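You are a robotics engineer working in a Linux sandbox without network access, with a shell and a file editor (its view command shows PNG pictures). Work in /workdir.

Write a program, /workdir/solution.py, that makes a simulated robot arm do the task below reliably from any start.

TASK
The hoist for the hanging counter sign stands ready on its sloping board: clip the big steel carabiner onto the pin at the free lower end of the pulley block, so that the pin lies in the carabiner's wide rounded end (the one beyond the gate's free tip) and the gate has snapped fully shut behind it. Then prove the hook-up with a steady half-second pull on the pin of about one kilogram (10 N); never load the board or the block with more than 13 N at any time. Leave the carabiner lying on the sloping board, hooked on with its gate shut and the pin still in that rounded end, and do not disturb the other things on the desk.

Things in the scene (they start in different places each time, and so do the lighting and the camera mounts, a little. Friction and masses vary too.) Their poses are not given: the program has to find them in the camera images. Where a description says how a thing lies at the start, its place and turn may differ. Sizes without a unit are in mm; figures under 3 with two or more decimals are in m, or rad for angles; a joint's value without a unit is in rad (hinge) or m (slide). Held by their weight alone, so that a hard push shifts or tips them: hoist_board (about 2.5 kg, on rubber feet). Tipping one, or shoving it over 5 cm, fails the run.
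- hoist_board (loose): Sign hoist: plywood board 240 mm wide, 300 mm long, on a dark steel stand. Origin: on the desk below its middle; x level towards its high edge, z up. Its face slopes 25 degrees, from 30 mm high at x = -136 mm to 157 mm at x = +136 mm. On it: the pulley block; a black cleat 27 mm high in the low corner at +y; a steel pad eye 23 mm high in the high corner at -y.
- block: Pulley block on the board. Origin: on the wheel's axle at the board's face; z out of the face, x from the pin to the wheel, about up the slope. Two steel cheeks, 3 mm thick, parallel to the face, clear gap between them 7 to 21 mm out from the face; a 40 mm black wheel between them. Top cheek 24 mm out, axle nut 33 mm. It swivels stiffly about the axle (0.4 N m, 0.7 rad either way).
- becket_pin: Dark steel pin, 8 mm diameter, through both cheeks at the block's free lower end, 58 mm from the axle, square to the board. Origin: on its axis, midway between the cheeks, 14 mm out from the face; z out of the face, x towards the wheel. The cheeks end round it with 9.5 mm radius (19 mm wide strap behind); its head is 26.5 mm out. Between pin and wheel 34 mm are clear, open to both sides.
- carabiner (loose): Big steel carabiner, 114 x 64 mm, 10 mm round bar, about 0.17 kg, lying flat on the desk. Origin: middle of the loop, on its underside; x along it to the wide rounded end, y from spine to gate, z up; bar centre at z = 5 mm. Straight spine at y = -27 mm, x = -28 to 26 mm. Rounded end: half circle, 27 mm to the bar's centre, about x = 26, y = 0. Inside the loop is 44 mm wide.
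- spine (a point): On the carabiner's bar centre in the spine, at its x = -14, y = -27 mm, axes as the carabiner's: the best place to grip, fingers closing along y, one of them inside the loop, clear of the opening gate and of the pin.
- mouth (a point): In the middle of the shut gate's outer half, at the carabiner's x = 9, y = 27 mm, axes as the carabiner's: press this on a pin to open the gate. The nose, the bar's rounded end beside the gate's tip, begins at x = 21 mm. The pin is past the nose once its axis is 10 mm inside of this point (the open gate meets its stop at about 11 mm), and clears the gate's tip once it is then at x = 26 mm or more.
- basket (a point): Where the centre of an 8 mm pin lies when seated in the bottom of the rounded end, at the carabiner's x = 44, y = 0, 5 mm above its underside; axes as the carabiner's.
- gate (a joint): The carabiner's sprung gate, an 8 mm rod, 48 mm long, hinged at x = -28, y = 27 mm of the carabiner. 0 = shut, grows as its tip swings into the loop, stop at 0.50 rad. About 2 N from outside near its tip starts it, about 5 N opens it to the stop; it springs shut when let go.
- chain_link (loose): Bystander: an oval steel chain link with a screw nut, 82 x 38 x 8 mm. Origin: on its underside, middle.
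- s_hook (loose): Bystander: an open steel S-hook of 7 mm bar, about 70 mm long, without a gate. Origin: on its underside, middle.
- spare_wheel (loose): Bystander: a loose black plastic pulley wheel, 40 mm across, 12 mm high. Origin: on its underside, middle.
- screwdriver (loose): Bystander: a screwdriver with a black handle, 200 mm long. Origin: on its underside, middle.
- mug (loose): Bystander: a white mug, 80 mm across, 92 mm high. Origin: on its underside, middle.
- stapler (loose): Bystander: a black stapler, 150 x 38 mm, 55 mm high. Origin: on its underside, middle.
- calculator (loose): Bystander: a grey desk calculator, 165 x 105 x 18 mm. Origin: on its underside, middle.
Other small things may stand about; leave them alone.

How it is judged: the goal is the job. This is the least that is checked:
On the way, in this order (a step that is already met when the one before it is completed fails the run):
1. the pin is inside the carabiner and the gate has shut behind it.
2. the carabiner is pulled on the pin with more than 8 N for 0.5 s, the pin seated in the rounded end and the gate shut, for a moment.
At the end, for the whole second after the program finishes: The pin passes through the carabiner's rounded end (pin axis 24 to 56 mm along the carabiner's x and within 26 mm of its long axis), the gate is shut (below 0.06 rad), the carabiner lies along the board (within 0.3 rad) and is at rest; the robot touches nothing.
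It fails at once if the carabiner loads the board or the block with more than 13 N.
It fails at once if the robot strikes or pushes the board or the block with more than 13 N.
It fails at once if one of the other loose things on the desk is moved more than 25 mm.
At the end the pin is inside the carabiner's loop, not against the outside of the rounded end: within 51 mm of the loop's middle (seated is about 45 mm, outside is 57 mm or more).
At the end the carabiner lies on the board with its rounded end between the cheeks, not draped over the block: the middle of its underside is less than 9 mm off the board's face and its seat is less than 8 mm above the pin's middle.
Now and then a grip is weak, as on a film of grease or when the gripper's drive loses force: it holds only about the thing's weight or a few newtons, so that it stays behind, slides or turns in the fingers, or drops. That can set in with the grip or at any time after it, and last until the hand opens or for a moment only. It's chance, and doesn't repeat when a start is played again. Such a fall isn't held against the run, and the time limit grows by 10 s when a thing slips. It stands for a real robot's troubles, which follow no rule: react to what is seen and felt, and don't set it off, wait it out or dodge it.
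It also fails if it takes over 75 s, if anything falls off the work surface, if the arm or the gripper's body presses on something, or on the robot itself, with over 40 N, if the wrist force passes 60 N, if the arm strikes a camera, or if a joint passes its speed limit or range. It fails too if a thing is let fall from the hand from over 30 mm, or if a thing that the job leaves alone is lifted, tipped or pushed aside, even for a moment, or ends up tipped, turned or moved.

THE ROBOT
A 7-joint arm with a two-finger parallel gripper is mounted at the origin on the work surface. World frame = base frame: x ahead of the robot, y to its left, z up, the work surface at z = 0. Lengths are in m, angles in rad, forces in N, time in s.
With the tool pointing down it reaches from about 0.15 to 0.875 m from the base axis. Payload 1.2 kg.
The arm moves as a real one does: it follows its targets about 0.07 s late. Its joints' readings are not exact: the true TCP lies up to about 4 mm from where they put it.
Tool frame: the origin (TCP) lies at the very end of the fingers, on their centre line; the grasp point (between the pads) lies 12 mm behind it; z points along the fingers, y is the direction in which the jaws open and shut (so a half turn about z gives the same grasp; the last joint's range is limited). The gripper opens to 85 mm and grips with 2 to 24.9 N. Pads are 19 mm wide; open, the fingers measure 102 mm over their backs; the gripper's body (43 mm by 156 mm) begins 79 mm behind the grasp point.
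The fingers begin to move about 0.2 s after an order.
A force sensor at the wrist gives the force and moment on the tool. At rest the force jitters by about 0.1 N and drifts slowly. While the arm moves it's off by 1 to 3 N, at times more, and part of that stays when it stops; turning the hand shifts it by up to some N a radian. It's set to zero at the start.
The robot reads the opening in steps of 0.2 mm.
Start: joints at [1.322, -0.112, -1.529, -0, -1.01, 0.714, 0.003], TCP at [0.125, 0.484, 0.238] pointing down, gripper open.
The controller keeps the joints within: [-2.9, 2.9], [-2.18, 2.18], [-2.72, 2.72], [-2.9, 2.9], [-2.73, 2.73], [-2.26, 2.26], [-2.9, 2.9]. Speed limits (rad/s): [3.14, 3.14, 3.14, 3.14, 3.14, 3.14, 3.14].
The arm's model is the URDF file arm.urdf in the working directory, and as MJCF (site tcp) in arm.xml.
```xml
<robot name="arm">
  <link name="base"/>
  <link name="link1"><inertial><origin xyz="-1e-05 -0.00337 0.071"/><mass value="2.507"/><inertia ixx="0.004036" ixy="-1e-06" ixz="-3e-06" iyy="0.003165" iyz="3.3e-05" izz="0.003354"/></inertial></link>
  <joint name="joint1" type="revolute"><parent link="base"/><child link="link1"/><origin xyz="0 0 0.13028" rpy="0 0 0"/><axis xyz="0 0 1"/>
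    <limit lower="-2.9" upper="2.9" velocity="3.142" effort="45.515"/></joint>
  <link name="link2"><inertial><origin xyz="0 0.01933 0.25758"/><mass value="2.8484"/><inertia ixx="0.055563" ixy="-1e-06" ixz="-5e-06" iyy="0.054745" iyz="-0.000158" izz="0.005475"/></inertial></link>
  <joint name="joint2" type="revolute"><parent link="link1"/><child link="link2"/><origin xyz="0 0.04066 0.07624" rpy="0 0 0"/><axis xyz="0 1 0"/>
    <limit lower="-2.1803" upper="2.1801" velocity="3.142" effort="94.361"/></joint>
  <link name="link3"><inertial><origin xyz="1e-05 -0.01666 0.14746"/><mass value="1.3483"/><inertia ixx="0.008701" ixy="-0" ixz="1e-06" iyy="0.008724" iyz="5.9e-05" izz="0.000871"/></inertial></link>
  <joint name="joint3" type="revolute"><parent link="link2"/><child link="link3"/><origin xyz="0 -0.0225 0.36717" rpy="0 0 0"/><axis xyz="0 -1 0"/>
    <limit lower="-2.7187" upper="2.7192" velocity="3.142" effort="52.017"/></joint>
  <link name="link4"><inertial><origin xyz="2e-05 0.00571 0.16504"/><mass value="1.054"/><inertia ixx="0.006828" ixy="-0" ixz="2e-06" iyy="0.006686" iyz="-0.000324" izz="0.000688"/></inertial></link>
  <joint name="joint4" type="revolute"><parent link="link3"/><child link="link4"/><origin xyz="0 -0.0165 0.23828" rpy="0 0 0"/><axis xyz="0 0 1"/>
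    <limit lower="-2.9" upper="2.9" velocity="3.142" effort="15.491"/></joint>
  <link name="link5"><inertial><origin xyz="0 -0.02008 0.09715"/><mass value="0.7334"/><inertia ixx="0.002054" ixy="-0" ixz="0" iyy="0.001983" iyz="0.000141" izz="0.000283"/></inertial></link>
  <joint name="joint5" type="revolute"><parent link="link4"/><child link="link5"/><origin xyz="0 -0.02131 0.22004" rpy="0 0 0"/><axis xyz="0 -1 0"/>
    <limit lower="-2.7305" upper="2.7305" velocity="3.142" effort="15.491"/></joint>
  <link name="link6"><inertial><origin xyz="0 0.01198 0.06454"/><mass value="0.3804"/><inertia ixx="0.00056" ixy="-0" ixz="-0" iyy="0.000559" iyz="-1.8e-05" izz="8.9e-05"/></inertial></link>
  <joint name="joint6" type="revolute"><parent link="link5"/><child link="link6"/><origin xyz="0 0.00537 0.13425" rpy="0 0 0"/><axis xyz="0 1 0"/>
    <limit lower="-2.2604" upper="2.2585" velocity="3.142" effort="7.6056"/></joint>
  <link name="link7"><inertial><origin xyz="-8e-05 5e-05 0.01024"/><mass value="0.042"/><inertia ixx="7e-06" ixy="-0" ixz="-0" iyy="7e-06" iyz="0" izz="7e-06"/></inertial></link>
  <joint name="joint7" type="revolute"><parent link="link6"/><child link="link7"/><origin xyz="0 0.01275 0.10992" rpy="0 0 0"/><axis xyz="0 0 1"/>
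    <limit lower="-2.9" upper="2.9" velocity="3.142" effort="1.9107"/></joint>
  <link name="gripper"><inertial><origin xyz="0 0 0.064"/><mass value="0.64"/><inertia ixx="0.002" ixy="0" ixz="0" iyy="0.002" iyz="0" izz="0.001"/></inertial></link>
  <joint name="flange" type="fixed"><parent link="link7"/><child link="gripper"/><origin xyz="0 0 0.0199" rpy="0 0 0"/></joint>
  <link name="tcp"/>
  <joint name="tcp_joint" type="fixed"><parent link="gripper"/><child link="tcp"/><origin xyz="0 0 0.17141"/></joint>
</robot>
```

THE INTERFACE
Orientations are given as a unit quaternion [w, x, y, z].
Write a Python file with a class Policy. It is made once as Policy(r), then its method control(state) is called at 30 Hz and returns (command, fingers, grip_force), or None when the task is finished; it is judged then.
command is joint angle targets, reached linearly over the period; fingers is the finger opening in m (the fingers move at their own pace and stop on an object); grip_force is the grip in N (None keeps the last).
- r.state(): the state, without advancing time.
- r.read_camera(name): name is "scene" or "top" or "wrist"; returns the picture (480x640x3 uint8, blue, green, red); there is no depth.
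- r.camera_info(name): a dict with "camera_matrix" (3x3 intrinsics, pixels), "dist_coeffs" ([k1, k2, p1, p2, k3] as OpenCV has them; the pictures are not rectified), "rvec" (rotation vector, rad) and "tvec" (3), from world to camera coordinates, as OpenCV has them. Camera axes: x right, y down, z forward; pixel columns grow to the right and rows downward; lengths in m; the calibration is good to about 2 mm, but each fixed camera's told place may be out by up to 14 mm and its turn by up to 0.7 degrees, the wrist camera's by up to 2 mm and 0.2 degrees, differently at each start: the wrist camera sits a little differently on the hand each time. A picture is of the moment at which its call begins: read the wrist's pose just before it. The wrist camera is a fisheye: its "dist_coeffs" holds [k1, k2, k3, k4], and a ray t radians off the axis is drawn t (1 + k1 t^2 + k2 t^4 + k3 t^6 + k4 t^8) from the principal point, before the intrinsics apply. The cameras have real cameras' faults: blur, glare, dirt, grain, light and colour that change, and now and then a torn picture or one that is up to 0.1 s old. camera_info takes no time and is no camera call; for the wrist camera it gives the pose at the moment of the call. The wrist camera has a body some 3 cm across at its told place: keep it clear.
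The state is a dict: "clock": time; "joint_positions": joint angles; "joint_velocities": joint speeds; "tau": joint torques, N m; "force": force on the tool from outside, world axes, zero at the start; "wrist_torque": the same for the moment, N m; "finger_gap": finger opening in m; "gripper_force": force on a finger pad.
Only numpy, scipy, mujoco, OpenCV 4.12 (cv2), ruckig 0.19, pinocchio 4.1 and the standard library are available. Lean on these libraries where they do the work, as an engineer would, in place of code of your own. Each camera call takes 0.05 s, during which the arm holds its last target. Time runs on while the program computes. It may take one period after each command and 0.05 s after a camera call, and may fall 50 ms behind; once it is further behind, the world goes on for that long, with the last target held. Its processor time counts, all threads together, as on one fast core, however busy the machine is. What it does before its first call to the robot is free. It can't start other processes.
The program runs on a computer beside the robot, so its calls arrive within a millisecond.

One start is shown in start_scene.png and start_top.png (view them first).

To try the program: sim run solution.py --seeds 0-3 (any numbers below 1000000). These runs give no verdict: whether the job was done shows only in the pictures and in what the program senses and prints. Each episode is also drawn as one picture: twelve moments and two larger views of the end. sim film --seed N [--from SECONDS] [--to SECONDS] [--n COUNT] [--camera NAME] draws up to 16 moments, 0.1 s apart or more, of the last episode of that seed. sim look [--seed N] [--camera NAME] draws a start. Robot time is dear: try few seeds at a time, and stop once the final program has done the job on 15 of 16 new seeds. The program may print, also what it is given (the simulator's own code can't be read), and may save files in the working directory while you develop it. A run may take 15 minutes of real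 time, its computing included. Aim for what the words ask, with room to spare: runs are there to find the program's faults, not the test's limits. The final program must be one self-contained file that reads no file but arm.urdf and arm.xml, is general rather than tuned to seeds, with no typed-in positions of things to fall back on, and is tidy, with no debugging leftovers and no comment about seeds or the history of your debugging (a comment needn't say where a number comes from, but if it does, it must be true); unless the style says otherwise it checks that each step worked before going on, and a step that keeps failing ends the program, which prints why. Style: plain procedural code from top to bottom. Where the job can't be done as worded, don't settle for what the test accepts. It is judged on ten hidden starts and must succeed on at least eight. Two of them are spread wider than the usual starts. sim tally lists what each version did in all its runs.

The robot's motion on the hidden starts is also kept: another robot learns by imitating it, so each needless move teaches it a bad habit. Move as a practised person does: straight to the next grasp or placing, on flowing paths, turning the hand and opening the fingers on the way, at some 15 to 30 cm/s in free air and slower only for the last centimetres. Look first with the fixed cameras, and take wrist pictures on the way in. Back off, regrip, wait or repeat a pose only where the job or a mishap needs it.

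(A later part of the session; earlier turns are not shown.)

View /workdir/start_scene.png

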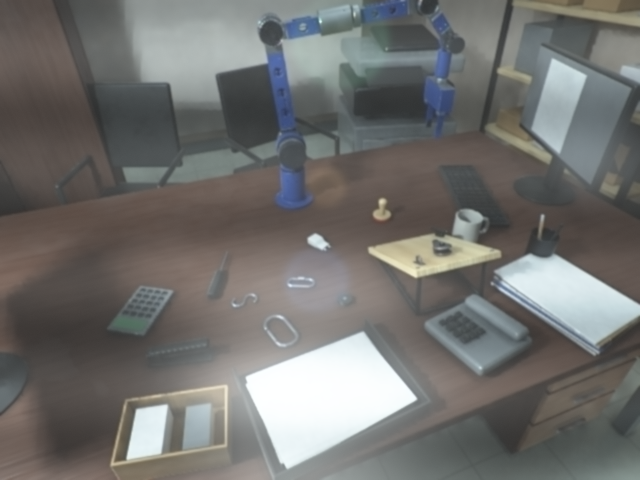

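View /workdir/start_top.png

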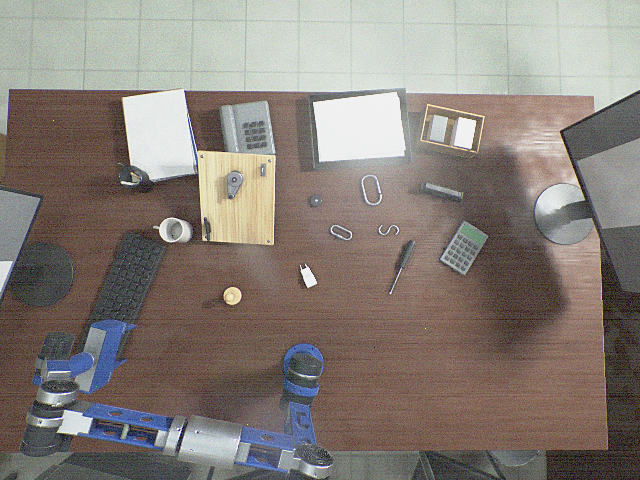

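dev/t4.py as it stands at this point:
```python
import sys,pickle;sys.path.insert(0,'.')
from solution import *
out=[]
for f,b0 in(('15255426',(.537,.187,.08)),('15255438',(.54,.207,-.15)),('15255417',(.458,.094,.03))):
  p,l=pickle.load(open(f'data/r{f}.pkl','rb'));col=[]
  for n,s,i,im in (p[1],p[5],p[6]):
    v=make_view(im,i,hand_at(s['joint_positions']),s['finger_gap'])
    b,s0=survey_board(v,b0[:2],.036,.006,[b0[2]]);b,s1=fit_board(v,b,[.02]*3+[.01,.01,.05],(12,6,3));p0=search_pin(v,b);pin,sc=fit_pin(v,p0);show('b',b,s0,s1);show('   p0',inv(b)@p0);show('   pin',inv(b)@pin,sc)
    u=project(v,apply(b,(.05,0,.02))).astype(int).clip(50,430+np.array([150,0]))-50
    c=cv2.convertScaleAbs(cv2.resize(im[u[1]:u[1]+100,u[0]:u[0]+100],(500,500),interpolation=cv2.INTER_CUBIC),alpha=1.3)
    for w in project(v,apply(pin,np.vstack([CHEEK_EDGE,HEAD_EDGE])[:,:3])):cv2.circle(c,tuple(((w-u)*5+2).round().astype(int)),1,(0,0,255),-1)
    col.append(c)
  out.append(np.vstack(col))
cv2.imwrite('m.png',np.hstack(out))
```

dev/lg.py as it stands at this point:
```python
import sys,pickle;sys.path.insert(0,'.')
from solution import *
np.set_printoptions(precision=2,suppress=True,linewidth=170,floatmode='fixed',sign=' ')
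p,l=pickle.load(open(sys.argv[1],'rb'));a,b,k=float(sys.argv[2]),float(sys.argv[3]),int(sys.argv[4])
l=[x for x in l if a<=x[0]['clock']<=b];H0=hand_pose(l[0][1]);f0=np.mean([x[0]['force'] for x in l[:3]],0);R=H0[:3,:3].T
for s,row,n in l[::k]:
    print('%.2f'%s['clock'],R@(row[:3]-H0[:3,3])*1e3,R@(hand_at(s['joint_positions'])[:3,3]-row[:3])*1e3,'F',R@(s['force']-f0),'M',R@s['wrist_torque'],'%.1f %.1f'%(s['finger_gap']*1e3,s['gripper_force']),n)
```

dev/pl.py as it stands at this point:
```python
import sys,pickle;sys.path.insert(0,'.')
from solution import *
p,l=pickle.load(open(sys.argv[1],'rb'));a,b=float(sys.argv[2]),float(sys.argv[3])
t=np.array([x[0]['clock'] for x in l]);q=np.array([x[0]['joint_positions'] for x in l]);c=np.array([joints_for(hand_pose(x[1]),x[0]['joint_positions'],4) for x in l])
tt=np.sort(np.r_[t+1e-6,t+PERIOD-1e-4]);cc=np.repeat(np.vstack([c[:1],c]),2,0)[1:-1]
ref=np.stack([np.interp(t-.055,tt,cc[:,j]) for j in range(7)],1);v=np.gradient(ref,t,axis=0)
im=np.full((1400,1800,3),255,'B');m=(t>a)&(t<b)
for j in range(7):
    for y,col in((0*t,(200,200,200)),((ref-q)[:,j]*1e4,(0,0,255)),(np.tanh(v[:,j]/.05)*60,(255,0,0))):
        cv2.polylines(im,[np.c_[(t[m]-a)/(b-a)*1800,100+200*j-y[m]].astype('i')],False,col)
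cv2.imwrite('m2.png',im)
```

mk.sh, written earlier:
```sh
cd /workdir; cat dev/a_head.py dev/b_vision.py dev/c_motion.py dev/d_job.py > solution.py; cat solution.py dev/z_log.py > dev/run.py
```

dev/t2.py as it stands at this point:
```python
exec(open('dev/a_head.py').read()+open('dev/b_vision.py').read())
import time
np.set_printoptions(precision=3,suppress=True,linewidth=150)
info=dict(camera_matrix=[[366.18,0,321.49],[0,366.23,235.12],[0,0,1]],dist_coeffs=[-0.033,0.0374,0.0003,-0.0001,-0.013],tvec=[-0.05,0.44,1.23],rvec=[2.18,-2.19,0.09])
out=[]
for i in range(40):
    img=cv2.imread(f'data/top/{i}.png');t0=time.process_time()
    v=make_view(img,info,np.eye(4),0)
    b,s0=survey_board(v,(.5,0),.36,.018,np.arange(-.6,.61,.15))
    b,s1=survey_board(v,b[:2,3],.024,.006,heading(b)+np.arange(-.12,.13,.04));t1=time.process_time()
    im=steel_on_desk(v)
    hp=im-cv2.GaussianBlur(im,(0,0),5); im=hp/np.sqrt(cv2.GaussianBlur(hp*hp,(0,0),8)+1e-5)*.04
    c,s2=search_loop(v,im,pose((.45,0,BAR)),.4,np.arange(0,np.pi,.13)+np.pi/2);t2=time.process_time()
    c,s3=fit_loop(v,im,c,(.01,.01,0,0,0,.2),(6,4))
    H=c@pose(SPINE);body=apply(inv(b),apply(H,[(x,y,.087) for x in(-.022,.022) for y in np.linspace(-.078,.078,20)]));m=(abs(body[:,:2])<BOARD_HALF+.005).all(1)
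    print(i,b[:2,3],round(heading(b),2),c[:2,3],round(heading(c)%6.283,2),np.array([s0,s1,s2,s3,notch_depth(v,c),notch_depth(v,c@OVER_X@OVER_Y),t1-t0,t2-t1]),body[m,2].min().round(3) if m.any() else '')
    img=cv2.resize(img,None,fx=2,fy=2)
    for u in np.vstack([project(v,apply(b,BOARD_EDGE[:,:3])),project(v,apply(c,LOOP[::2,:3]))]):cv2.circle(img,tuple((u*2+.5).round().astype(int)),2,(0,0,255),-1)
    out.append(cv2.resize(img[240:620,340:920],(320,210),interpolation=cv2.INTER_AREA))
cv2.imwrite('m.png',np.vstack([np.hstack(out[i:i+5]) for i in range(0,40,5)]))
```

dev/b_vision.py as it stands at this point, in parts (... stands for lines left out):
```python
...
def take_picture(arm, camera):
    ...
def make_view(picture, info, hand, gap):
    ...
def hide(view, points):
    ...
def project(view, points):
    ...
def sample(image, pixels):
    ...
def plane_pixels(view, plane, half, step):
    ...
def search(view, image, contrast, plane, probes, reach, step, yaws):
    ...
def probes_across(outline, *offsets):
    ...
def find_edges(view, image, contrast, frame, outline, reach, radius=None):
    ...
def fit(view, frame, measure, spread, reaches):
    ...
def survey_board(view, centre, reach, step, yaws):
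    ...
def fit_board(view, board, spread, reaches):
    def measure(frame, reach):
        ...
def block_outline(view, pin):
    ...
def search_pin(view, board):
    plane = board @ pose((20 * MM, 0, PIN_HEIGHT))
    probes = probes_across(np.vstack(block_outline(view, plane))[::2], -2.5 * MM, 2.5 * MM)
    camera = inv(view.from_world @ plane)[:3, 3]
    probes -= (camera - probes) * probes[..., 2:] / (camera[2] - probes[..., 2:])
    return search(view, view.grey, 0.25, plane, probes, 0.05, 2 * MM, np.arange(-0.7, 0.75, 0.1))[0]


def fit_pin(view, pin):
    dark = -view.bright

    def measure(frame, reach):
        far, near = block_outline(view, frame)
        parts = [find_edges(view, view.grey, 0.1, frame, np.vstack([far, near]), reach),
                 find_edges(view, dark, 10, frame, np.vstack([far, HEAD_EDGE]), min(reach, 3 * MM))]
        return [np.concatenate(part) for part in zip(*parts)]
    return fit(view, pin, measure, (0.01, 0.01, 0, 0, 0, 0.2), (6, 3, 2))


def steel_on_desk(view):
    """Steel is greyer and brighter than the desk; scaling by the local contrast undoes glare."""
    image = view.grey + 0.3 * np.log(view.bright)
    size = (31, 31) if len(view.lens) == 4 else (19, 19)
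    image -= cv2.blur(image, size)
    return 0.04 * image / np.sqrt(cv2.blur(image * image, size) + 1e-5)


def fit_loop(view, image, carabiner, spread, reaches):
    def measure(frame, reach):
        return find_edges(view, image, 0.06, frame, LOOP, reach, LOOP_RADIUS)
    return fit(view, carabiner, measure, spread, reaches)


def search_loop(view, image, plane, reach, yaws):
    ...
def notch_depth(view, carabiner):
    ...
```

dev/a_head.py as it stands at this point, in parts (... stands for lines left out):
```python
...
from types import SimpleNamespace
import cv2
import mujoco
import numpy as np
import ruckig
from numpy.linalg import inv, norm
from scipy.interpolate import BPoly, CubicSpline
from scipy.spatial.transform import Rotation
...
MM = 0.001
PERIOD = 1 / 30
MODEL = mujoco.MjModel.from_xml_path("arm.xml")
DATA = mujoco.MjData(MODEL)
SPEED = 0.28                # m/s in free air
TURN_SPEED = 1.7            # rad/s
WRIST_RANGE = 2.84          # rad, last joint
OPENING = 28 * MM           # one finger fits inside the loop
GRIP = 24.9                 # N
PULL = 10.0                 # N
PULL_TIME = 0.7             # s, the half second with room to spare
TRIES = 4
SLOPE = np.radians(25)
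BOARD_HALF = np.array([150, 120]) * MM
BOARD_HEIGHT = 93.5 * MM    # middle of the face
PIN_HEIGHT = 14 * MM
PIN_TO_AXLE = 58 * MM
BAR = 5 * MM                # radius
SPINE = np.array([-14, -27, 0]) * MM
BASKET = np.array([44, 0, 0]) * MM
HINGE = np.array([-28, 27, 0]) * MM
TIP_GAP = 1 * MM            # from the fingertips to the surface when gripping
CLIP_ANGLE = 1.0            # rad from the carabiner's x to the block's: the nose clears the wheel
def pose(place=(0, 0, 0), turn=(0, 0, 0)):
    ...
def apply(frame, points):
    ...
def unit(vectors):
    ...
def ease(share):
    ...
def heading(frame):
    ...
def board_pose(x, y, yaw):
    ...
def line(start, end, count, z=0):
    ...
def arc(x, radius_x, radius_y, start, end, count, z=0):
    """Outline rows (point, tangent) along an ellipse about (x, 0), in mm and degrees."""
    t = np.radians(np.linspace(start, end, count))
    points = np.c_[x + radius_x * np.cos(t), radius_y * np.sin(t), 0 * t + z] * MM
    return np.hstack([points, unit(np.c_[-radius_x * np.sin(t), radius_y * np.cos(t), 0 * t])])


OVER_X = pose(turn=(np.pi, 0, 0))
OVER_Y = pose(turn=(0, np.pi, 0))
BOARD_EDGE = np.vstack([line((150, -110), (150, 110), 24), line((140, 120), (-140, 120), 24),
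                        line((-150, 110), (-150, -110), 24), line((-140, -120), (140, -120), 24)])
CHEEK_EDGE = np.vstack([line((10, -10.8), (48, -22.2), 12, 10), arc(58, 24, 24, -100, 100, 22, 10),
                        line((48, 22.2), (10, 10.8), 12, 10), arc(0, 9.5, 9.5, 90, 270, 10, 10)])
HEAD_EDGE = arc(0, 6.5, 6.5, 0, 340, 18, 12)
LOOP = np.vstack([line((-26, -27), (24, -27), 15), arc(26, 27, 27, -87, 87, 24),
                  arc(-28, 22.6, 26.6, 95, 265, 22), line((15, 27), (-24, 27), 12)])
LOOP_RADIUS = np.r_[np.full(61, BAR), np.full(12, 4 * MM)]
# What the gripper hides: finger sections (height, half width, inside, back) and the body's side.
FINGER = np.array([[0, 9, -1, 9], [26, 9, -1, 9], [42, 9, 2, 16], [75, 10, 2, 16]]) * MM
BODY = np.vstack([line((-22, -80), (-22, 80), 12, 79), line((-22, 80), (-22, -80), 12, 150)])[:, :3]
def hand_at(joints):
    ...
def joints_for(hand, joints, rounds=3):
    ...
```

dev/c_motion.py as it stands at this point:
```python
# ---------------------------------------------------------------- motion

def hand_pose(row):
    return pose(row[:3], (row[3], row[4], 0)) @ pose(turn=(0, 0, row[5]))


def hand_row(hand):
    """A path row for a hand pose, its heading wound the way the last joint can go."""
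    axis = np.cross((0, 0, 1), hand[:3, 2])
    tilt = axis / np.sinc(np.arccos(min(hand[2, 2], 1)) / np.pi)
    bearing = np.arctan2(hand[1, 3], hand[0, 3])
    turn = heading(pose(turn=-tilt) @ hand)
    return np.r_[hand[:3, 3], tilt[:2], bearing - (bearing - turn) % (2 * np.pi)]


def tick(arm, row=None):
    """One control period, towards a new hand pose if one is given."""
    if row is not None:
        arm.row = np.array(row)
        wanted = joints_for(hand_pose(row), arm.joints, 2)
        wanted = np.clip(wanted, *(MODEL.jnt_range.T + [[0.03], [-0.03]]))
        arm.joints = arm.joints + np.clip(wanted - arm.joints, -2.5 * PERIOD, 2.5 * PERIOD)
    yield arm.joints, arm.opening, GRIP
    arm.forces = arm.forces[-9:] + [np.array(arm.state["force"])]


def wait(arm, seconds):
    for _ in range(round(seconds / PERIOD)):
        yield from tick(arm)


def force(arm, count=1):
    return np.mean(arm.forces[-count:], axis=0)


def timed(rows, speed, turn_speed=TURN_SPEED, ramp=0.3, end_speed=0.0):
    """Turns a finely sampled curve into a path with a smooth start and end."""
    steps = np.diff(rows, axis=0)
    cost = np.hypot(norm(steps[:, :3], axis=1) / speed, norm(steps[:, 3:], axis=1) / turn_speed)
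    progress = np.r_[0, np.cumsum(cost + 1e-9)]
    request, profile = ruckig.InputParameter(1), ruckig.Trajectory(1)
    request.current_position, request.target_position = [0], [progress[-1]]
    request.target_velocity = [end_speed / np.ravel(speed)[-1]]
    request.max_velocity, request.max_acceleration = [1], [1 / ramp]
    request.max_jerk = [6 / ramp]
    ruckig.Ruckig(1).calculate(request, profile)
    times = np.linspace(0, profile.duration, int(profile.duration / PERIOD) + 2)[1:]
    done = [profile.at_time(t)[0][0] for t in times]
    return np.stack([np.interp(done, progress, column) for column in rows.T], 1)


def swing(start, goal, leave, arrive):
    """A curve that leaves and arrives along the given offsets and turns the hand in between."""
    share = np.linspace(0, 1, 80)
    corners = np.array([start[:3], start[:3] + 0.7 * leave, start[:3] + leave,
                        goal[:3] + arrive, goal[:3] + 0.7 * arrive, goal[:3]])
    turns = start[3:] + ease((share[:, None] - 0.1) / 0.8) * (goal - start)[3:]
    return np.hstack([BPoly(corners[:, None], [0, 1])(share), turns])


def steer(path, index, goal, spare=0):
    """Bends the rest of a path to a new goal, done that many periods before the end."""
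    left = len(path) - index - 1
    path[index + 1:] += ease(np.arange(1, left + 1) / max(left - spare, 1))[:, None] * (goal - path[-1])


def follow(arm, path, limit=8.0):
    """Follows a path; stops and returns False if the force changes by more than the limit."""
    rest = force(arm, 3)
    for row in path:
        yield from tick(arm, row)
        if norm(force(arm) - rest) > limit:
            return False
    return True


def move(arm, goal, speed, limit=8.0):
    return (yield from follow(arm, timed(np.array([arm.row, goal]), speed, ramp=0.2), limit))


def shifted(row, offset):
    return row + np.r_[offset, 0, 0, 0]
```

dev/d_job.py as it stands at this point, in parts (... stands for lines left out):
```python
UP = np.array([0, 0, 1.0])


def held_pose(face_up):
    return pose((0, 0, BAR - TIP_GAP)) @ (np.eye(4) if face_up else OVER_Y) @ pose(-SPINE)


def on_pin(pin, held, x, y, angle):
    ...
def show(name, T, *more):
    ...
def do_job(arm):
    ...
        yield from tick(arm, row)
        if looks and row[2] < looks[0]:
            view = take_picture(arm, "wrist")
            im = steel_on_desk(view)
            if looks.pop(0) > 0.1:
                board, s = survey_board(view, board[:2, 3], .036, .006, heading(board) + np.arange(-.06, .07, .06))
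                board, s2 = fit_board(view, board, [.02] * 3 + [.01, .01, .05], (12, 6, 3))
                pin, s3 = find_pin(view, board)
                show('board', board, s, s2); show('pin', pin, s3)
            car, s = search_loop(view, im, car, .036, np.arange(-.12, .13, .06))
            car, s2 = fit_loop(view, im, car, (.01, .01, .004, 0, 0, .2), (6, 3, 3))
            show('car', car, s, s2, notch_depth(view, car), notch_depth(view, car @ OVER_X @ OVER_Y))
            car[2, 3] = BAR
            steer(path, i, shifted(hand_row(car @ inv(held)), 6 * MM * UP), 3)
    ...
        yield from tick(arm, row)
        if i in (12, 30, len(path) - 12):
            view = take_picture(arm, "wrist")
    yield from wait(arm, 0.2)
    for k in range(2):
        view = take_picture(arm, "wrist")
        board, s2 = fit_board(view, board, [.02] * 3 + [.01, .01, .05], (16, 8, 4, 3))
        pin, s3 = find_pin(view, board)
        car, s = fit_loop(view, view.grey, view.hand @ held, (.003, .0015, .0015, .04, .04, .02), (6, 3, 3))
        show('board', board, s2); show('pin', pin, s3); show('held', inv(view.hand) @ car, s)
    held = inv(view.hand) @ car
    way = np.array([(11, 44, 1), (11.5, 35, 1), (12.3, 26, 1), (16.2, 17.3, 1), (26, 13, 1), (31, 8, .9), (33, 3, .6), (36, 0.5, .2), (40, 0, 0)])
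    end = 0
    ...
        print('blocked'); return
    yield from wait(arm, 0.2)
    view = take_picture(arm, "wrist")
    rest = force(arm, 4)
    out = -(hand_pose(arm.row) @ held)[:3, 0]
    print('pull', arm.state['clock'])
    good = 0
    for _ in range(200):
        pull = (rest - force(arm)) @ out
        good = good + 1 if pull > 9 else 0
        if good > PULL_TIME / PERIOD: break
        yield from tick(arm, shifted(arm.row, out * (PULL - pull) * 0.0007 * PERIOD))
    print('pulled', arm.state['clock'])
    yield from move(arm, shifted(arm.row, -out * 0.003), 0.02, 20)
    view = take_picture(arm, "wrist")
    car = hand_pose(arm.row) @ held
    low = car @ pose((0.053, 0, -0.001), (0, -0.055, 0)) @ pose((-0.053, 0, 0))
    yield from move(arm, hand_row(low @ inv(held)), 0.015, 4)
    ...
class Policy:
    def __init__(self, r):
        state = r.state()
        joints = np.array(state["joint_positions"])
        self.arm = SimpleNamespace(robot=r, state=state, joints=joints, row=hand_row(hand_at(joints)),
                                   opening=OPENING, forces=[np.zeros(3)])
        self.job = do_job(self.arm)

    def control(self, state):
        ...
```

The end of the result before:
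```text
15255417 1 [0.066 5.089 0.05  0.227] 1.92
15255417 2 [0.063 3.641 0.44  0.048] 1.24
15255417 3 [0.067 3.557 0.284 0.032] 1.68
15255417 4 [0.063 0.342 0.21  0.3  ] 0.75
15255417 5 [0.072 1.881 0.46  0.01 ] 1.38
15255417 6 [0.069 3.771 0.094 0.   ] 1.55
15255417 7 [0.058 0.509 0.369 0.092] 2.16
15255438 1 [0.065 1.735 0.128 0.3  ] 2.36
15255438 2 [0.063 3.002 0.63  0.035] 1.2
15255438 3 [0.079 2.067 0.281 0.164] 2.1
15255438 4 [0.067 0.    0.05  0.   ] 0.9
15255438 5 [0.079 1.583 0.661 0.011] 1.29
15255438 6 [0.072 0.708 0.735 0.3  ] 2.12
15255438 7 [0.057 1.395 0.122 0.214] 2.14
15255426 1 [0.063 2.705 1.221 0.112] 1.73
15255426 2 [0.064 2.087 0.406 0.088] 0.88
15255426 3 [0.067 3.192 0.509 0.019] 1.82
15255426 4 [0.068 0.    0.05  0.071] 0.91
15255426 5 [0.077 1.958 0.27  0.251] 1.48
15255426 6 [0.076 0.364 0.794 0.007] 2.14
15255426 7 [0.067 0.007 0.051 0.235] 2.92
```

```bash
cd /workdir; python3 - <<'E'
s=open('dev/b_vision.py').read()
a=s.index('def fit_pin');b=s.index('def steel_on_desk')
s=s[:a]+'''def fit_pin(view, pin):
    """Fits the block's outline for its direction, then centres it on the pin's dark head."""
    dark = -view.bright

    def outline(frame, reach):
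        return find_edges(view, view.grey, 0.1, frame, np.vstack(block_outline(view, frame)), reach)

    def top(frame, reach):
        parts = [find_edges(view, view.grey, 0.1, frame, block_outline(view, frame)[0][::2], reach),
                 find_edges(view, dark, 8, frame, HEAD_EDGE, 2 * MM)]
        return [np.concatenate(part) for part in zip(*parts)]

    pin, _ = fit(view, pin, outline, (0.01, 0.01, 0, 0, 0, 0.2), (6, 3))
    to_head = pose(HEAD_EDGE[0, 2] * UP)
    probes = probes_across(HEAD_EDGE, -2 * MM, 1.5 * MM)
    head, _ = search(view, dark, 25, pin @ to_head, probes, 6 * MM, 0.5 * MM, [0])
    return fit(view, head @ inv(to_head), top, (0.002, 0.002, 0, 0, 0, 0.1), (3, 2))


'''+s[b:]
open('dev/b_vision.py','w').write(s)
s=open('dev/a_head.py').read()
s=s.replace("line((10, -10.8), (48, -22.2), 12, 10), arc(58, 24, 24,","line((10, -11.5), (48, -23), 12, 10), arc(58, 24.5, 24.5,").replace("line((48, 22.2), (10, 10.8)","line((48, 23), (10, 11.5)").replace("arc(0, 6.5, 6.5, 0, 340, 18, 12)","arc(0, 6.3, 6.3, 0, 350, 36, 11.3)")
s=s.replace("OVER_X = pose","UP = np.array([0.0, 0.0, 1.0])\nOVER_X = pose")
s=s.replace("TRIES = 4\n","TRIES = 4\nFRICTION_LEAD = np.array([3, 1.5, 2.5, 0.7, 0.5, 0.5, 0.7]) * 1e-3     # rad\nLEAD_FADE = 0.25            # s\n")
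open('dev/a_head.py','w').write(s)
s=open('dev/c_motion.py').read()
s=s.replace('''        arm.joints = arm.joints + np.clip(wanted - arm.joints, -2.5 * PERIOD, 2.5 * PERIOD)
    yield arm.joints, arm.opening, GRIP
''','''        step = np.clip(wanted - arm.joints, -2.5 * PERIOD, 2.5 * PERIOD)
        # A joint that reverses sticks until its servo winds up; a fading lead helps it over.
        direction = np.clip(arm.direction + step / 0.0004, -1, 1)
        arm.lead = arm.lead + FRICTION_LEAD * (direction - arm.direction)
        arm.joints, arm.direction = arm.joints + step, direction
    yield arm.joints + arm.lead, arm.opening, GRIP
    arm.lead = arm.lead * (1 - PERIOD / LEAD_FADE)
''')
open('dev/c_motion.py','w').write(s)
s=open('dev/d_job.py').read()
s=s.replace("UP = np.array([0, 0, 1.0])\n","").replace("find_pin(view, board)","fit_pin(view, search_pin(view, board))").replace("forces=[np.zeros(3)]","forces=[np.zeros(3)], lead=np.zeros(7), direction=np.zeros(7)")
s=s.replace("0.0007 * PERIOD","0.0012 * PERIOD").replace("range(200)","range(150)")
open('dev/d_job.py','w').write(s)
E
sh dev/mk.sh;python3 dev/t4.py | grep pin; sim run dev/run.py --seeds 3 | tee o.txt; f=$(grep -o 'data/r[0-9]*.pkl' o.txt); python3 dev/lg.py $f 8 22 3; python3 dev/pl.py $f 7 19
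```

View /workdir/m2.png

```text
   pin [17.5 -9.9 14. ] [9.9 0.  0. ] [0.67]
   pin [ 18.4 -12.4  14. ] [9.3 0.  0. ] [0.82]
   pin [ 17.9 -10.   14. ] [ 8.5 -0.   0. ] [0.58]
   pin [16.9 15.9 14. ] [-9.7  0.  -0. ] [0.65]
   pin [16.3  5.8 14. ] [-8.1  0.   0. ] [0.76]
   pin [17.1  7.9 14. ] [-7.3 -0.  -0. ] [0.84]
   pin [17.7 15.9 14. ] [-15.8   0.   -0. ] [0.81]
   pin [18.4 12.3 14. ] [-14.1   0.   -0. ] [0.76]
   pin [18.2 15.1 14. ] [-15.  -0.  -0.] [0.91]
seed 3: ran (20.4 s, 0.18 s of it while the program computed)
  peaks (forces smoothed over 0.04 s; joint_speed as a share of its limit): {'wrist_N': 9.27, 'joint_speed': 0.34}
  printed:
    [0.00] data/r15834432.pkl
    [0.00] board [458.   84.   93.5] [  2.3 -25.   -0. ] [0.98]
    [0.00] car [ 342. -294.    5.] [-143.4    0.     0. ] [0.88]
    [2.70] board [459.   93.7  94.2] [  1.4 -24.8   0.7] [0.94 0.92]
    [2.70] pin [468.9 109.  114.6] [-14.8 -23.8   7.4] [0.87]
    [2.70] car [ 341.6 -282.4    4.3] [-141.1    0.    -0. ] [0.61 0.92 0.53 0.03]
    [3.38] car [ 342.4 -279.9    6.1] [-141.6    0.     0. ] [0.75 0.89 0.86 0.  ]
    [4.50] touch 4.5 0.00045133320889217954 -0.0015000000000007755
    [5.23] gap 0.009234000000000001 24.894443551747827
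    [8.02] board [457.5  94.5  93.4] [  1.6 -24.7   0.7] [0.95]
    [8.02] pin [467.8 109.9 113.9] [-14.7 -23.7   7.4] [0.65]
    [8.02] held [14.3 27.   4.1] [-0.1 -0.4  0.6] [0.94]
    [8.02] board [457.6  94.6  93.3] [  1.7 -24.6   0.7] [0.95]
    [8.02] pin [467.7 110.2 113.8] [-14.5 -23.6   7.3] [0.73]
    [8.02] held [14.3 27.2  4.1] [ 0.  -0.6  0.2] [0.91]
    [8.02] clip 8.0167 0
    [12.22] pull 12.2167
    [16.33] pulled 16.3333
    [17.65] open 17.65
seed 3 drawn, picture: /workdir/pics/film_9_3.png
1 run
8.02 [ 0.00  0.00  0.00] [ 0.20  0.33  0.95] F [-0.01  0.06  0.17] M [-0.40  0.11 -0.00] 9.2 24.9 follow
8.22 [-0.07  0.38 -0.25] [-0.27 -0.31  0.60] F [-0.09 -0.20 -0.06] M [-0.40  0.11 -0.01] 9.2 24.9 follow
8.32 [-0.34  1.93 -1.28] [-0.46 -1.75  0.77] F [ 0.20  0.01  0.26] M [-0.38  0.10 -0.01] 9.2 24.9 follow
8.42 [-0.76  4.32 -2.80] [-0.35 -4.23  0.27] F [ 0.06 -0.52 -0.26] M [-0.43  0.10 -0.01] 9.2 24.9 follow
8.52 [-1.17  6.88 -4.27] [-0.12 -3.75  0.42] F [-0.15  0.38 -0.23] M [-0.38  0.12 -0.00] 9.2 24.9 follow
8.62 [-1.55  9.58 -5.49] [ 0.14 -3.23  0.64] F [-0.52 -0.14 -0.13] M [-0.39  0.12 -0.01] 9.2 24.9 follow
8.72 [-1.84 12.46 -6.20] [ 0.33 -3.09  0.42] F [-0.52 -0.33 -0.14] M [-0.39  0.11 -0.01] 9.2 24.9 follow
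8.82 [-2.03 15.44 -6.28] [ 0.71 -3.04 -0.08] F [-0.31 -0.08 -0.40] M [-0.38  0.11 -0.00] 9.2 24.9 follow
8.92 [-2.16 18.41 -5.99] [ 1.35 -2.97 -0.41] F [-0.22 -0.14 -0.16] M [-0.39  0.12 -0.00] 9.2 24.9 follow
9.02 [-2.30 21.38 -5.78] [ 0.67 -2.83 -0.24] F [-0.07  0.12 -0.41] M [-0.38  0.11 -0.01] 9.2 24.9 follow
9.12 [-2.52 24.36 -5.77] [-0.34 -3.27  0.10] F [-0.01 -0.73  0.01] M [-0.54  0.08 -0.05] 9.2 24.9 follow
9.22 [-2.85 27.33 -5.86] [-0.40 -5.83 -0.54] F [-0.48 -2.55  0.42] M [-0.77  0.12 -0.05] 9.2 24.9 follow
9.32 [-3.32 30.28 -5.92] [-0.01 -5.57 -0.80] F [-0.33 -2.65  0.16] M [-0.82  0.17 -0.04] 9.2 24.9 follow
9.42 [-4.11 33.16 -5.94] [ 0.69 -5.31 -0.80] F [-0.60 -3.05  0.32] M [-0.89  0.14 -0.06] 9.2 24.9 follow
9.52 [-5.50 35.79 -5.93] [ 2.31 -4.91 -0.86] F [-0.15 -2.98  0.17] M [-0.93  0.16 -0.06] 9.2 24.9 follow
9.62 [-7.64 37.86 -5.91] [ 2.88 -4.17 -0.80] F [-0.12 -3.41  0.26] M [-1.00  0.14 -0.08] 9.2 24.9 follow
9.72 [-10.26  39.29  -5.90] [ 2.77 -2.62 -0.53] F [-0.62 -3.07 -0.05] M [-0.98  0.25 -0.06] 9.2 24.9 follow
9.82 [-13.05  40.36  -5.90] [-0.36  1.39  0.31] F [ 0.73  0.10 -1.01] M [-0.43 -0.04  0.00] 9.2 24.9 follow
9.92 [-15.88  41.30  -5.91] [ 1.26  5.35  2.19] F [-0.01  0.26  0.35] M [-0.37  0.09 -0.01] 9.2 24.9 follow
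10.02 [-18.55  42.41  -5.91] [ 2.94  2.59  1.20] F [-0.51  0.10 -0.27] M [-0.41  0.10 -0.01] 9.2 24.9 follow
10.12 [-18.20  42.36  -5.91] [ 0.60  2.16  0.53] F [-0.42 -0.27 -0.20] M [-0.41  0.10 -0.02] 9.2 24.9 follow
10.22 [-16.53  41.18  -5.90] [-2.11  3.39  0.78] F [ 0.68  0.33 -0.53] M [-0.35  0.03  0.01] 9.2 24.9 follow
10.32 [-14.72  39.87  -5.90] [-1.11  4.11  1.23] F [ 0.03 -0.48 -0.16] M [-0.41  0.10 -0.01] 9.2 24.9 follow
10.42 [-12.83  38.54  -5.91] [-0.65  5.96  2.12] F [-0.33 -0.68 -0.11] M [-0.38  0.10 -0.01] 9.2 24.9 follow
10.52 [-10.87  37.23  -5.91] [-0.76  6.51  2.48] F [-0.63 -0.23  0.13] M [-0.40  0.11  0.00] 9.2 24.9 follow
10.62 [-8.86 35.96 -5.91] [-1.07  6.81  2.65] F [ 0.02 -0.60 -0.37] M [-0.40  0.10  0.00] 9.2 24.9 follow
10.72 [-6.79 34.72 -5.91] [-1.20  6.98  2.76] F [-0.30  0.00 -0.71] M [-0.40  0.09  0.00] 9.2 24.9 follow
10.82 [-4.69 33.51 -5.91] [-1.28  7.06  2.83] F [-0.79  0.04  0.19] M [-0.41  0.10  0.01] 9.2 24.9 follow
10.92 [-2.56 32.33 -5.91] [-1.31  7.12  2.88] F [-0.15 -0.48  0.10] M [-0.40  0.09  0.00] 9.2 24.9 follow
11.02 [-0.41 31.17 -5.91] [-1.31  7.15  2.91] F [-0.30 -0.08 -0.07] M [-0.41  0.09  0.02] 9.2 24.9 follow
11.12 [ 1.75 30.01 -5.91] [-1.30  7.17  2.94] F [-0.58 -0.01 -0.48] M [-0.40  0.09  0.01] 9.2 24.9 follow
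11.22 [ 3.93 28.86 -5.91] [-1.28  7.17  2.96] F [-0.34 -0.33  0.27] M [-0.41  0.08  0.01] 9.2 24.9 follow
11.32 [ 6.11 27.71 -5.91] [-1.26  7.17  2.97] F [-0.61 -0.96 -0.15] M [-0.41  0.08  0.01] 9.2 24.9 follow
11.42 [ 8.30 26.56 -5.91] [-1.22  7.19  2.99] F [-0.33 -0.27 -0.17] M [-0.41  0.09  0.01] 9.2 24.9 follow
11.52 [10.48 25.38 -5.92] [-1.17  7.20  2.99] F [-0.63 -0.32 -0.28] M [-0.40  0.07  0.02] 9.2 24.9 follow
11.62 [12.65 24.17 -5.92] [-1.12  7.23  3.01] F [-0.34 -0.27 -0.18] M [-0.41  0.08  0.02] 9.2 24.9 follow
11.72 [14.80 22.94 -5.92] [-1.05  7.26  3.02] F [-0.86 -0.59 -0.16] M [-0.39  0.08  0.01] 9.2 24.9 follow
11.82 [16.48 21.93 -5.92] [-0.56  7.01  3.03] F [-0.43 -1.02 -0.59] M [-0.41  0.07  0.02] 9.2 24.9 follow
11.92 [17.09 21.55 -5.92] [ 0.58  6.32  3.01] F [-0.35 -0.15 -0.26] M [-0.42  0.07  0.02] 9.2 24.9 follow
12.02 [17.13 21.53 -5.92] [ 0.90  5.16  2.60] F [-0.31 -0.44 -0.07] M [-0.38  0.06  0.01] 9.2 24.9 wait
12.12 [17.13 21.53 -5.92] [ 0.57  2.93  1.55] F [-0.41 -0.33  0.01] M [-0.41  0.07  0.01] 9.2 24.9 wait
12.22 [16.92 21.19 -5.92] [ 0.54  2.08  0.85] F [-0.26 -0.74  0.05] M [-0.40  0.06  0.01] 9.2 24.9 
12.37 [16.29 20.20 -5.91] [-0.79  1.95  0.46] F [-0.40 -0.60  0.02] M [-0.39  0.09  0.02] 9.2 24.9 
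12.47 [15.69 19.25 -5.91] [-2.71  2.88  0.67] F [ 0.22  0.17 -0.30] M [-0.24 -0.05 -0.03] 9.2 24.9 
12.57 [15.11 18.36 -5.90] [-0.63  2.57  0.66] F [ 0.11  0.60 -0.05] M [-0.22 -0.01 -0.01] 9.2 24.9 
12.67 [14.55 17.47 -5.90] [ 1.73  2.19  0.40] F [ 0.51  0.75 -0.05] M [-0.14 -0.09  0.00] 9.2 24.9 
12.77 [14.05 16.68 -5.90] [ 1.78  2.96  0.57] F [ 1.07  1.77 -0.33] M [ 0.01 -0.17 -0.05] 9.2 24.9 
12.87 [13.61 15.99 -5.89] [ 1.81  3.71  0.73] F [ 1.56  2.18 -0.43] M [ 0.11 -0.27 -0.08] 9.2 24.9 
12.97 [13.21 15.37 -5.89] [ 1.97  4.41  0.75] F [ 1.76  3.06 -0.98] M [ 0.24 -0.31 -0.10] 9.2 24.9 
13.07 [12.87 14.83 -5.89] [ 2.63  4.82  0.96] F [ 1.38  4.17 -1.28] M [ 0.45 -0.29 -0.07] 9.2 24.9 
13.17 [12.61 14.42 -5.89] [ 2.49  5.27  1.14] F [ 2.60  4.85 -1.32] M [ 0.55 -0.45 -0.11] 9.2 25.0 
13.27 [12.38 14.06 -5.89] [ 2.48  5.66  1.27] F [ 3.00  5.08 -1.83] M [ 0.59 -0.53 -0.14] 9.2 25.0 
13.37 [12.16 13.72 -5.88] [ 2.60  6.00  1.39] F [ 3.05  5.33 -1.67] M [ 0.62 -0.55 -0.15] 9.2 25.0 
13.47 [11.98 13.43 -5.88] [ 2.70  6.29  1.48] F [ 3.36  5.76 -1.85] M [ 0.65 -0.58 -0.16] 9.2 25.0 
13.57 [11.80 13.15 -5.88] [ 2.81  6.58  1.56] F [ 3.26  5.71 -1.87] M [ 0.68 -0.61 -0.16] 9.2 25.0 
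13.67 [11.64 12.91 -5.88] [ 2.89  6.83  1.64] F [ 3.44  6.17 -2.06] M [ 0.72 -0.63 -0.17] 9.2 25.0 
13.77 [11.49 12.66 -5.88] [ 2.97  7.08  1.74] F [ 3.79  5.73 -1.60] M [ 0.73 -0.65 -0.18] 9.2 25.0 
13.87 [11.34 12.43 -5.88] [ 3.04  7.33  1.78] F [ 3.72  5.95 -1.90] M [ 0.72 -0.67 -0.19] 9.2 25.1 
13.97 [11.20 12.20 -5.88] [ 3.12  7.59  1.82] F [ 3.92  6.08 -1.92] M [ 0.73 -0.69 -0.19] 9.2 25.1 
14.07 [11.05 11.97 -5.88] [ 3.19  7.81  1.85] F [ 3.80  6.08 -1.84] M [ 0.73 -0.72 -0.20] 9.2 25.1 
14.17 [10.91 11.75 -5.88] [ 3.26  8.05  1.88] F [ 3.95  6.07 -1.93] M [ 0.74 -0.74 -0.22] 9.2 25.1 
14.27 [10.77 11.54 -5.87] [ 3.32  8.29  1.93] F [ 3.86  5.96 -1.78] M [ 0.73 -0.75 -0.20] 9.2 25.1 
14.37 [10.65 11.34 -5.87] [ 3.37  8.51  1.97] F [ 4.23  6.29 -1.96] M [ 0.73 -0.77 -0.23] 9.2 25.1 
14.47 [10.53 11.16 -5.87] [ 3.42  8.70  2.00] F [ 4.38  6.15 -1.95] M [ 0.74 -0.79 -0.22] 9.2 25.1 
14.57 [10.41 10.97 -5.87] [ 3.47  8.93  2.04] F [ 4.36  6.06 -2.00] M [ 0.74 -0.80 -0.22] 9.2 25.1 
14.67 [10.28 10.77 -5.87] [ 3.53  9.15  2.09] F [ 4.36  6.12 -1.95] M [ 0.73 -0.81 -0.25] 9.2 25.1 
14.77 [10.16 10.57 -5.87] [ 3.58  9.36  2.13] F [ 4.52  5.87 -1.92] M [ 0.75 -0.82 -0.25] 9.2 25.1 
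14.87 [10.04 10.39 -5.87] [ 3.65  9.54  2.17] F [ 4.78  6.05 -1.94] M [ 0.78 -0.85 -0.24] 9.2 25.2 
14.97 [ 9.94 10.23 -5.87] [ 3.71  9.71  2.22] F [ 4.60  6.26 -1.93] M [ 0.80 -0.86 -0.25] 9.2 25.2 
15.07 [ 9.84 10.07 -5.87] [ 3.75  9.90  2.29] F [ 4.88  6.27 -2.06] M [ 0.80 -0.87 -0.26] 9.2 25.2 
15.17 [ 9.75  9.93 -5.87] [  3.67  10.01   2.35] F [ 4.10  6.68 -1.46] M [ 0.83 -0.75 -0.20] 9.2 25.0 
15.27 [ 9.65  9.77 -5.87] [  3.56  10.20   2.42] F [ 4.56  6.48 -1.54] M [ 0.83 -0.81 -0.23] 9.2 25.1 
15.37 [ 9.57  9.65 -5.87] [  3.56  10.33   2.47] F [ 4.80  6.75 -1.55] M [ 0.85 -0.83 -0.22] 9.2 25.1 
15.47 [ 9.49  9.53 -5.87] [  3.60  10.45   2.51] F [ 4.63  6.83 -1.78] M [ 0.86 -0.85 -0.23] 9.2 25.1 
15.57 [ 9.43  9.42 -5.87] [  3.64  10.56   2.55] F [ 4.88  6.83 -1.72] M [ 0.87 -0.87 -0.24] 9.2 25.1 
15.67 [ 9.37  9.33 -5.87] [  3.67  10.66   2.59] F [ 4.99  7.15 -1.77] M [ 0.89 -0.87 -0.24] 9.2 25.1 
15.77 [ 9.32  9.26 -5.87] [  3.70  10.72   2.61] F [ 4.93  7.21 -1.89] M [ 0.88 -0.88 -0.24] 9.2 25.1 
15.87 [ 9.28  9.19 -5.86] [  3.72  10.81   2.64] F [ 4.93  7.07 -1.94] M [ 0.90 -0.88 -0.24] 9.2 25.1 
15.97 [ 9.23  9.11 -5.86] [  3.75  10.89   2.66] F [ 5.08  6.96 -1.82] M [ 0.91 -0.89 -0.25] 9.2 25.1 
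16.07 [ 9.19  9.04 -5.86] [  3.77  10.95   2.68] F [ 5.00  7.07 -1.90] M [ 0.91 -0.89 -0.25] 9.2 25.1 
16.17 [ 9.16  9.00 -5.86] [  3.78  10.99   2.70] F [ 5.13  7.28 -1.86] M [ 0.92 -0.91 -0.25] 9.2 25.1 
16.27 [ 9.13  8.96 -5.86] [  3.80  11.04   2.72] F [ 5.21  7.32 -1.70] M [ 0.92 -0.91 -0.25] 9.2 25.1 
16.37 [ 9.14  8.97 -5.86] [  3.78  11.04   2.74] F [ 5.15  7.24 -1.80] M [ 0.93 -0.92 -0.26] 9.2 25.1 move/follow
16.47 [ 9.35  9.29 -5.87] [  3.58  10.71   2.74] F [ 5.06  7.24 -1.68] M [ 0.93 -0.91 -0.24] 9.2 25.1 move/follow
16.57 [ 9.84 10.07 -5.87] [ 3.86  9.77  2.24] F [ 3.85  7.71 -1.62] M [ 1.00 -0.67 -0.15] 9.2 25.0 move/follow
16.67 [10.38 10.92 -5.87] [ 3.09  8.95  1.81] F [ 4.10  7.43 -0.95] M [ 1.04 -0.74 -0.19] 9.2 25.0 move/follow
16.77 [10.69 11.41 -5.87] [ 2.81  8.46  1.55] F [ 4.12  7.02 -0.74] M [ 0.99 -0.74 -0.19] 9.2 25.0 move/follow
16.87 [10.74 11.48 -5.87] [ 2.77  8.38  1.39] F [ 4.10  6.80 -0.76] M [ 0.98 -0.75 -0.21] 9.2 25.0 move/follow
17.02 [10.74 11.49 -5.95] [ 2.77  8.37  1.43] F [ 4.09  6.97 -0.41] M [ 0.98 -0.75 -0.21] 9.2 25.0 move/follow
17.12 [10.76 11.51 -6.46] [ 2.13  8.46  2.26] F [ 5.43  6.98 -0.71] M [ 0.93 -0.99 -0.29] 9.2 25.2 move/follow
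17.22 [10.80 11.57 -7.56] [ 2.34  8.41  3.21] F [ 4.85  6.67 -0.64] M [ 0.83 -0.87 -0.25] 9.2 25.1 move/follow
17.32 [10.84 11.64 -8.88] [ 2.52  8.35  3.65] F [ 4.54  6.27 -0.84] M [ 0.81 -0.79 -0.22] 9.2 25.1 move/follow
17.42 [10.88 11.70 -9.99] [ 2.55  8.35  3.66] F [ 4.43  6.11 -0.29] M [ 0.80 -0.76 -0.22] 9.2 25.0 move/follow
17.52 [ 10.89  11.73 -10.50] [ 2.55  8.39  3.29] F [ 4.21  6.20 -0.56] M [ 0.81 -0.77 -0.23] 9.2 25.1 move/follow
17.62 [ 10.90  11.73 -10.57] [ 2.58  8.42  2.99] F [ 4.29  6.34 -0.12] M [ 0.81 -0.76 -0.22] 9.2 25.0 move/follow
17.72 [ 10.90  11.73 -10.57] [ 2.63  8.42  2.94] F [ 4.06  6.18 -0.04] M [ 0.81 -0.73 -0.21] 9.2 25.0 wait
17.82 [ 10.90  11.73 -10.57] [ 2.65  8.42  2.94] F [ 4.07  6.39 -0.10] M [ 0.80 -0.72 -0.21] 9.2 25.0 wait
17.92 [ 10.90  11.73 -10.57] [-0.54 -0.65  1.47] F [-1.48  0.10  1.42] M [ 0.07  0.14 -0.00] 13.8 1.0 wait
18.02 [ 10.90  11.73 -10.57] [-3.28 -3.20 -0.01] F [ 0.21  0.23  1.60] M [-0.20  0.07 -0.00] 24.6 0.0 wait
18.12 [ 10.90  11.73 -10.57] [-2.64 -3.46 -0.13] F [ 0.09  0.02  1.81] M [-0.23  0.07 -0.00] 27.5 0.0 wait
18.22 [10.90 11.74 -9.64] [-2.14 -3.46 -1.09] F [ 0.52  0.54  1.60] M [-0.23  0.06 -0.00] 28.0 0.0 move/follow
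18.32 [10.91 11.75 -3.13] [-1.89 -4.12 -7.30] F [-0.00  0.90  1.30] M [-0.21  0.07 -0.01] 28.0 0.0 move/follow
18.42 [ 10.94  11.80  10.97] [ -0.49  -5.10 -15.67] F [-0.46 -0.35  1.10] M [-0.24  0.07  0.00] 28.0 0.0 move/follow
18.52 [ 10.98  11.85  27.88] [  0.41  -3.46 -18.15] F [ 0.64  1.30  1.50] M [-0.21  0.06  0.00] 28.0 0.0 move/follow
18.62 [ 11.01  11.89  41.99] [  0.45  -2.43 -15.12] F [-0.25  0.77  1.20] M [-0.23  0.06 -0.01] 28.0 0.0 move/follow
18.72 [ 11.02  11.91  48.49] [ 0.21 -0.61 -6.35] F [-0.14 -0.19  1.44] M [-0.24  0.06  0.00] 28.0 0.0 move/follow
18.82 [ 11.02  11.91  49.43] [-1.58  1.51  0.69] F [ 0.29  0.33  1.88] M [-0.23  0.04  0.00] 28.0 0.0 move/follow
18.92 [ 11.02  11.91  49.43] [-0.85  0.05  0.86] F [ 0.48  0.31  1.58] M [-0.24  0.03 -0.00] 28.0 0.0 wait
19.02 [ 11.02  11.91  49.43] [ 0.02  0.02  0.84] F [-0.12  0.20  1.63] M [-0.23  0.06 -0.01] 28.0 0.0 wait
```

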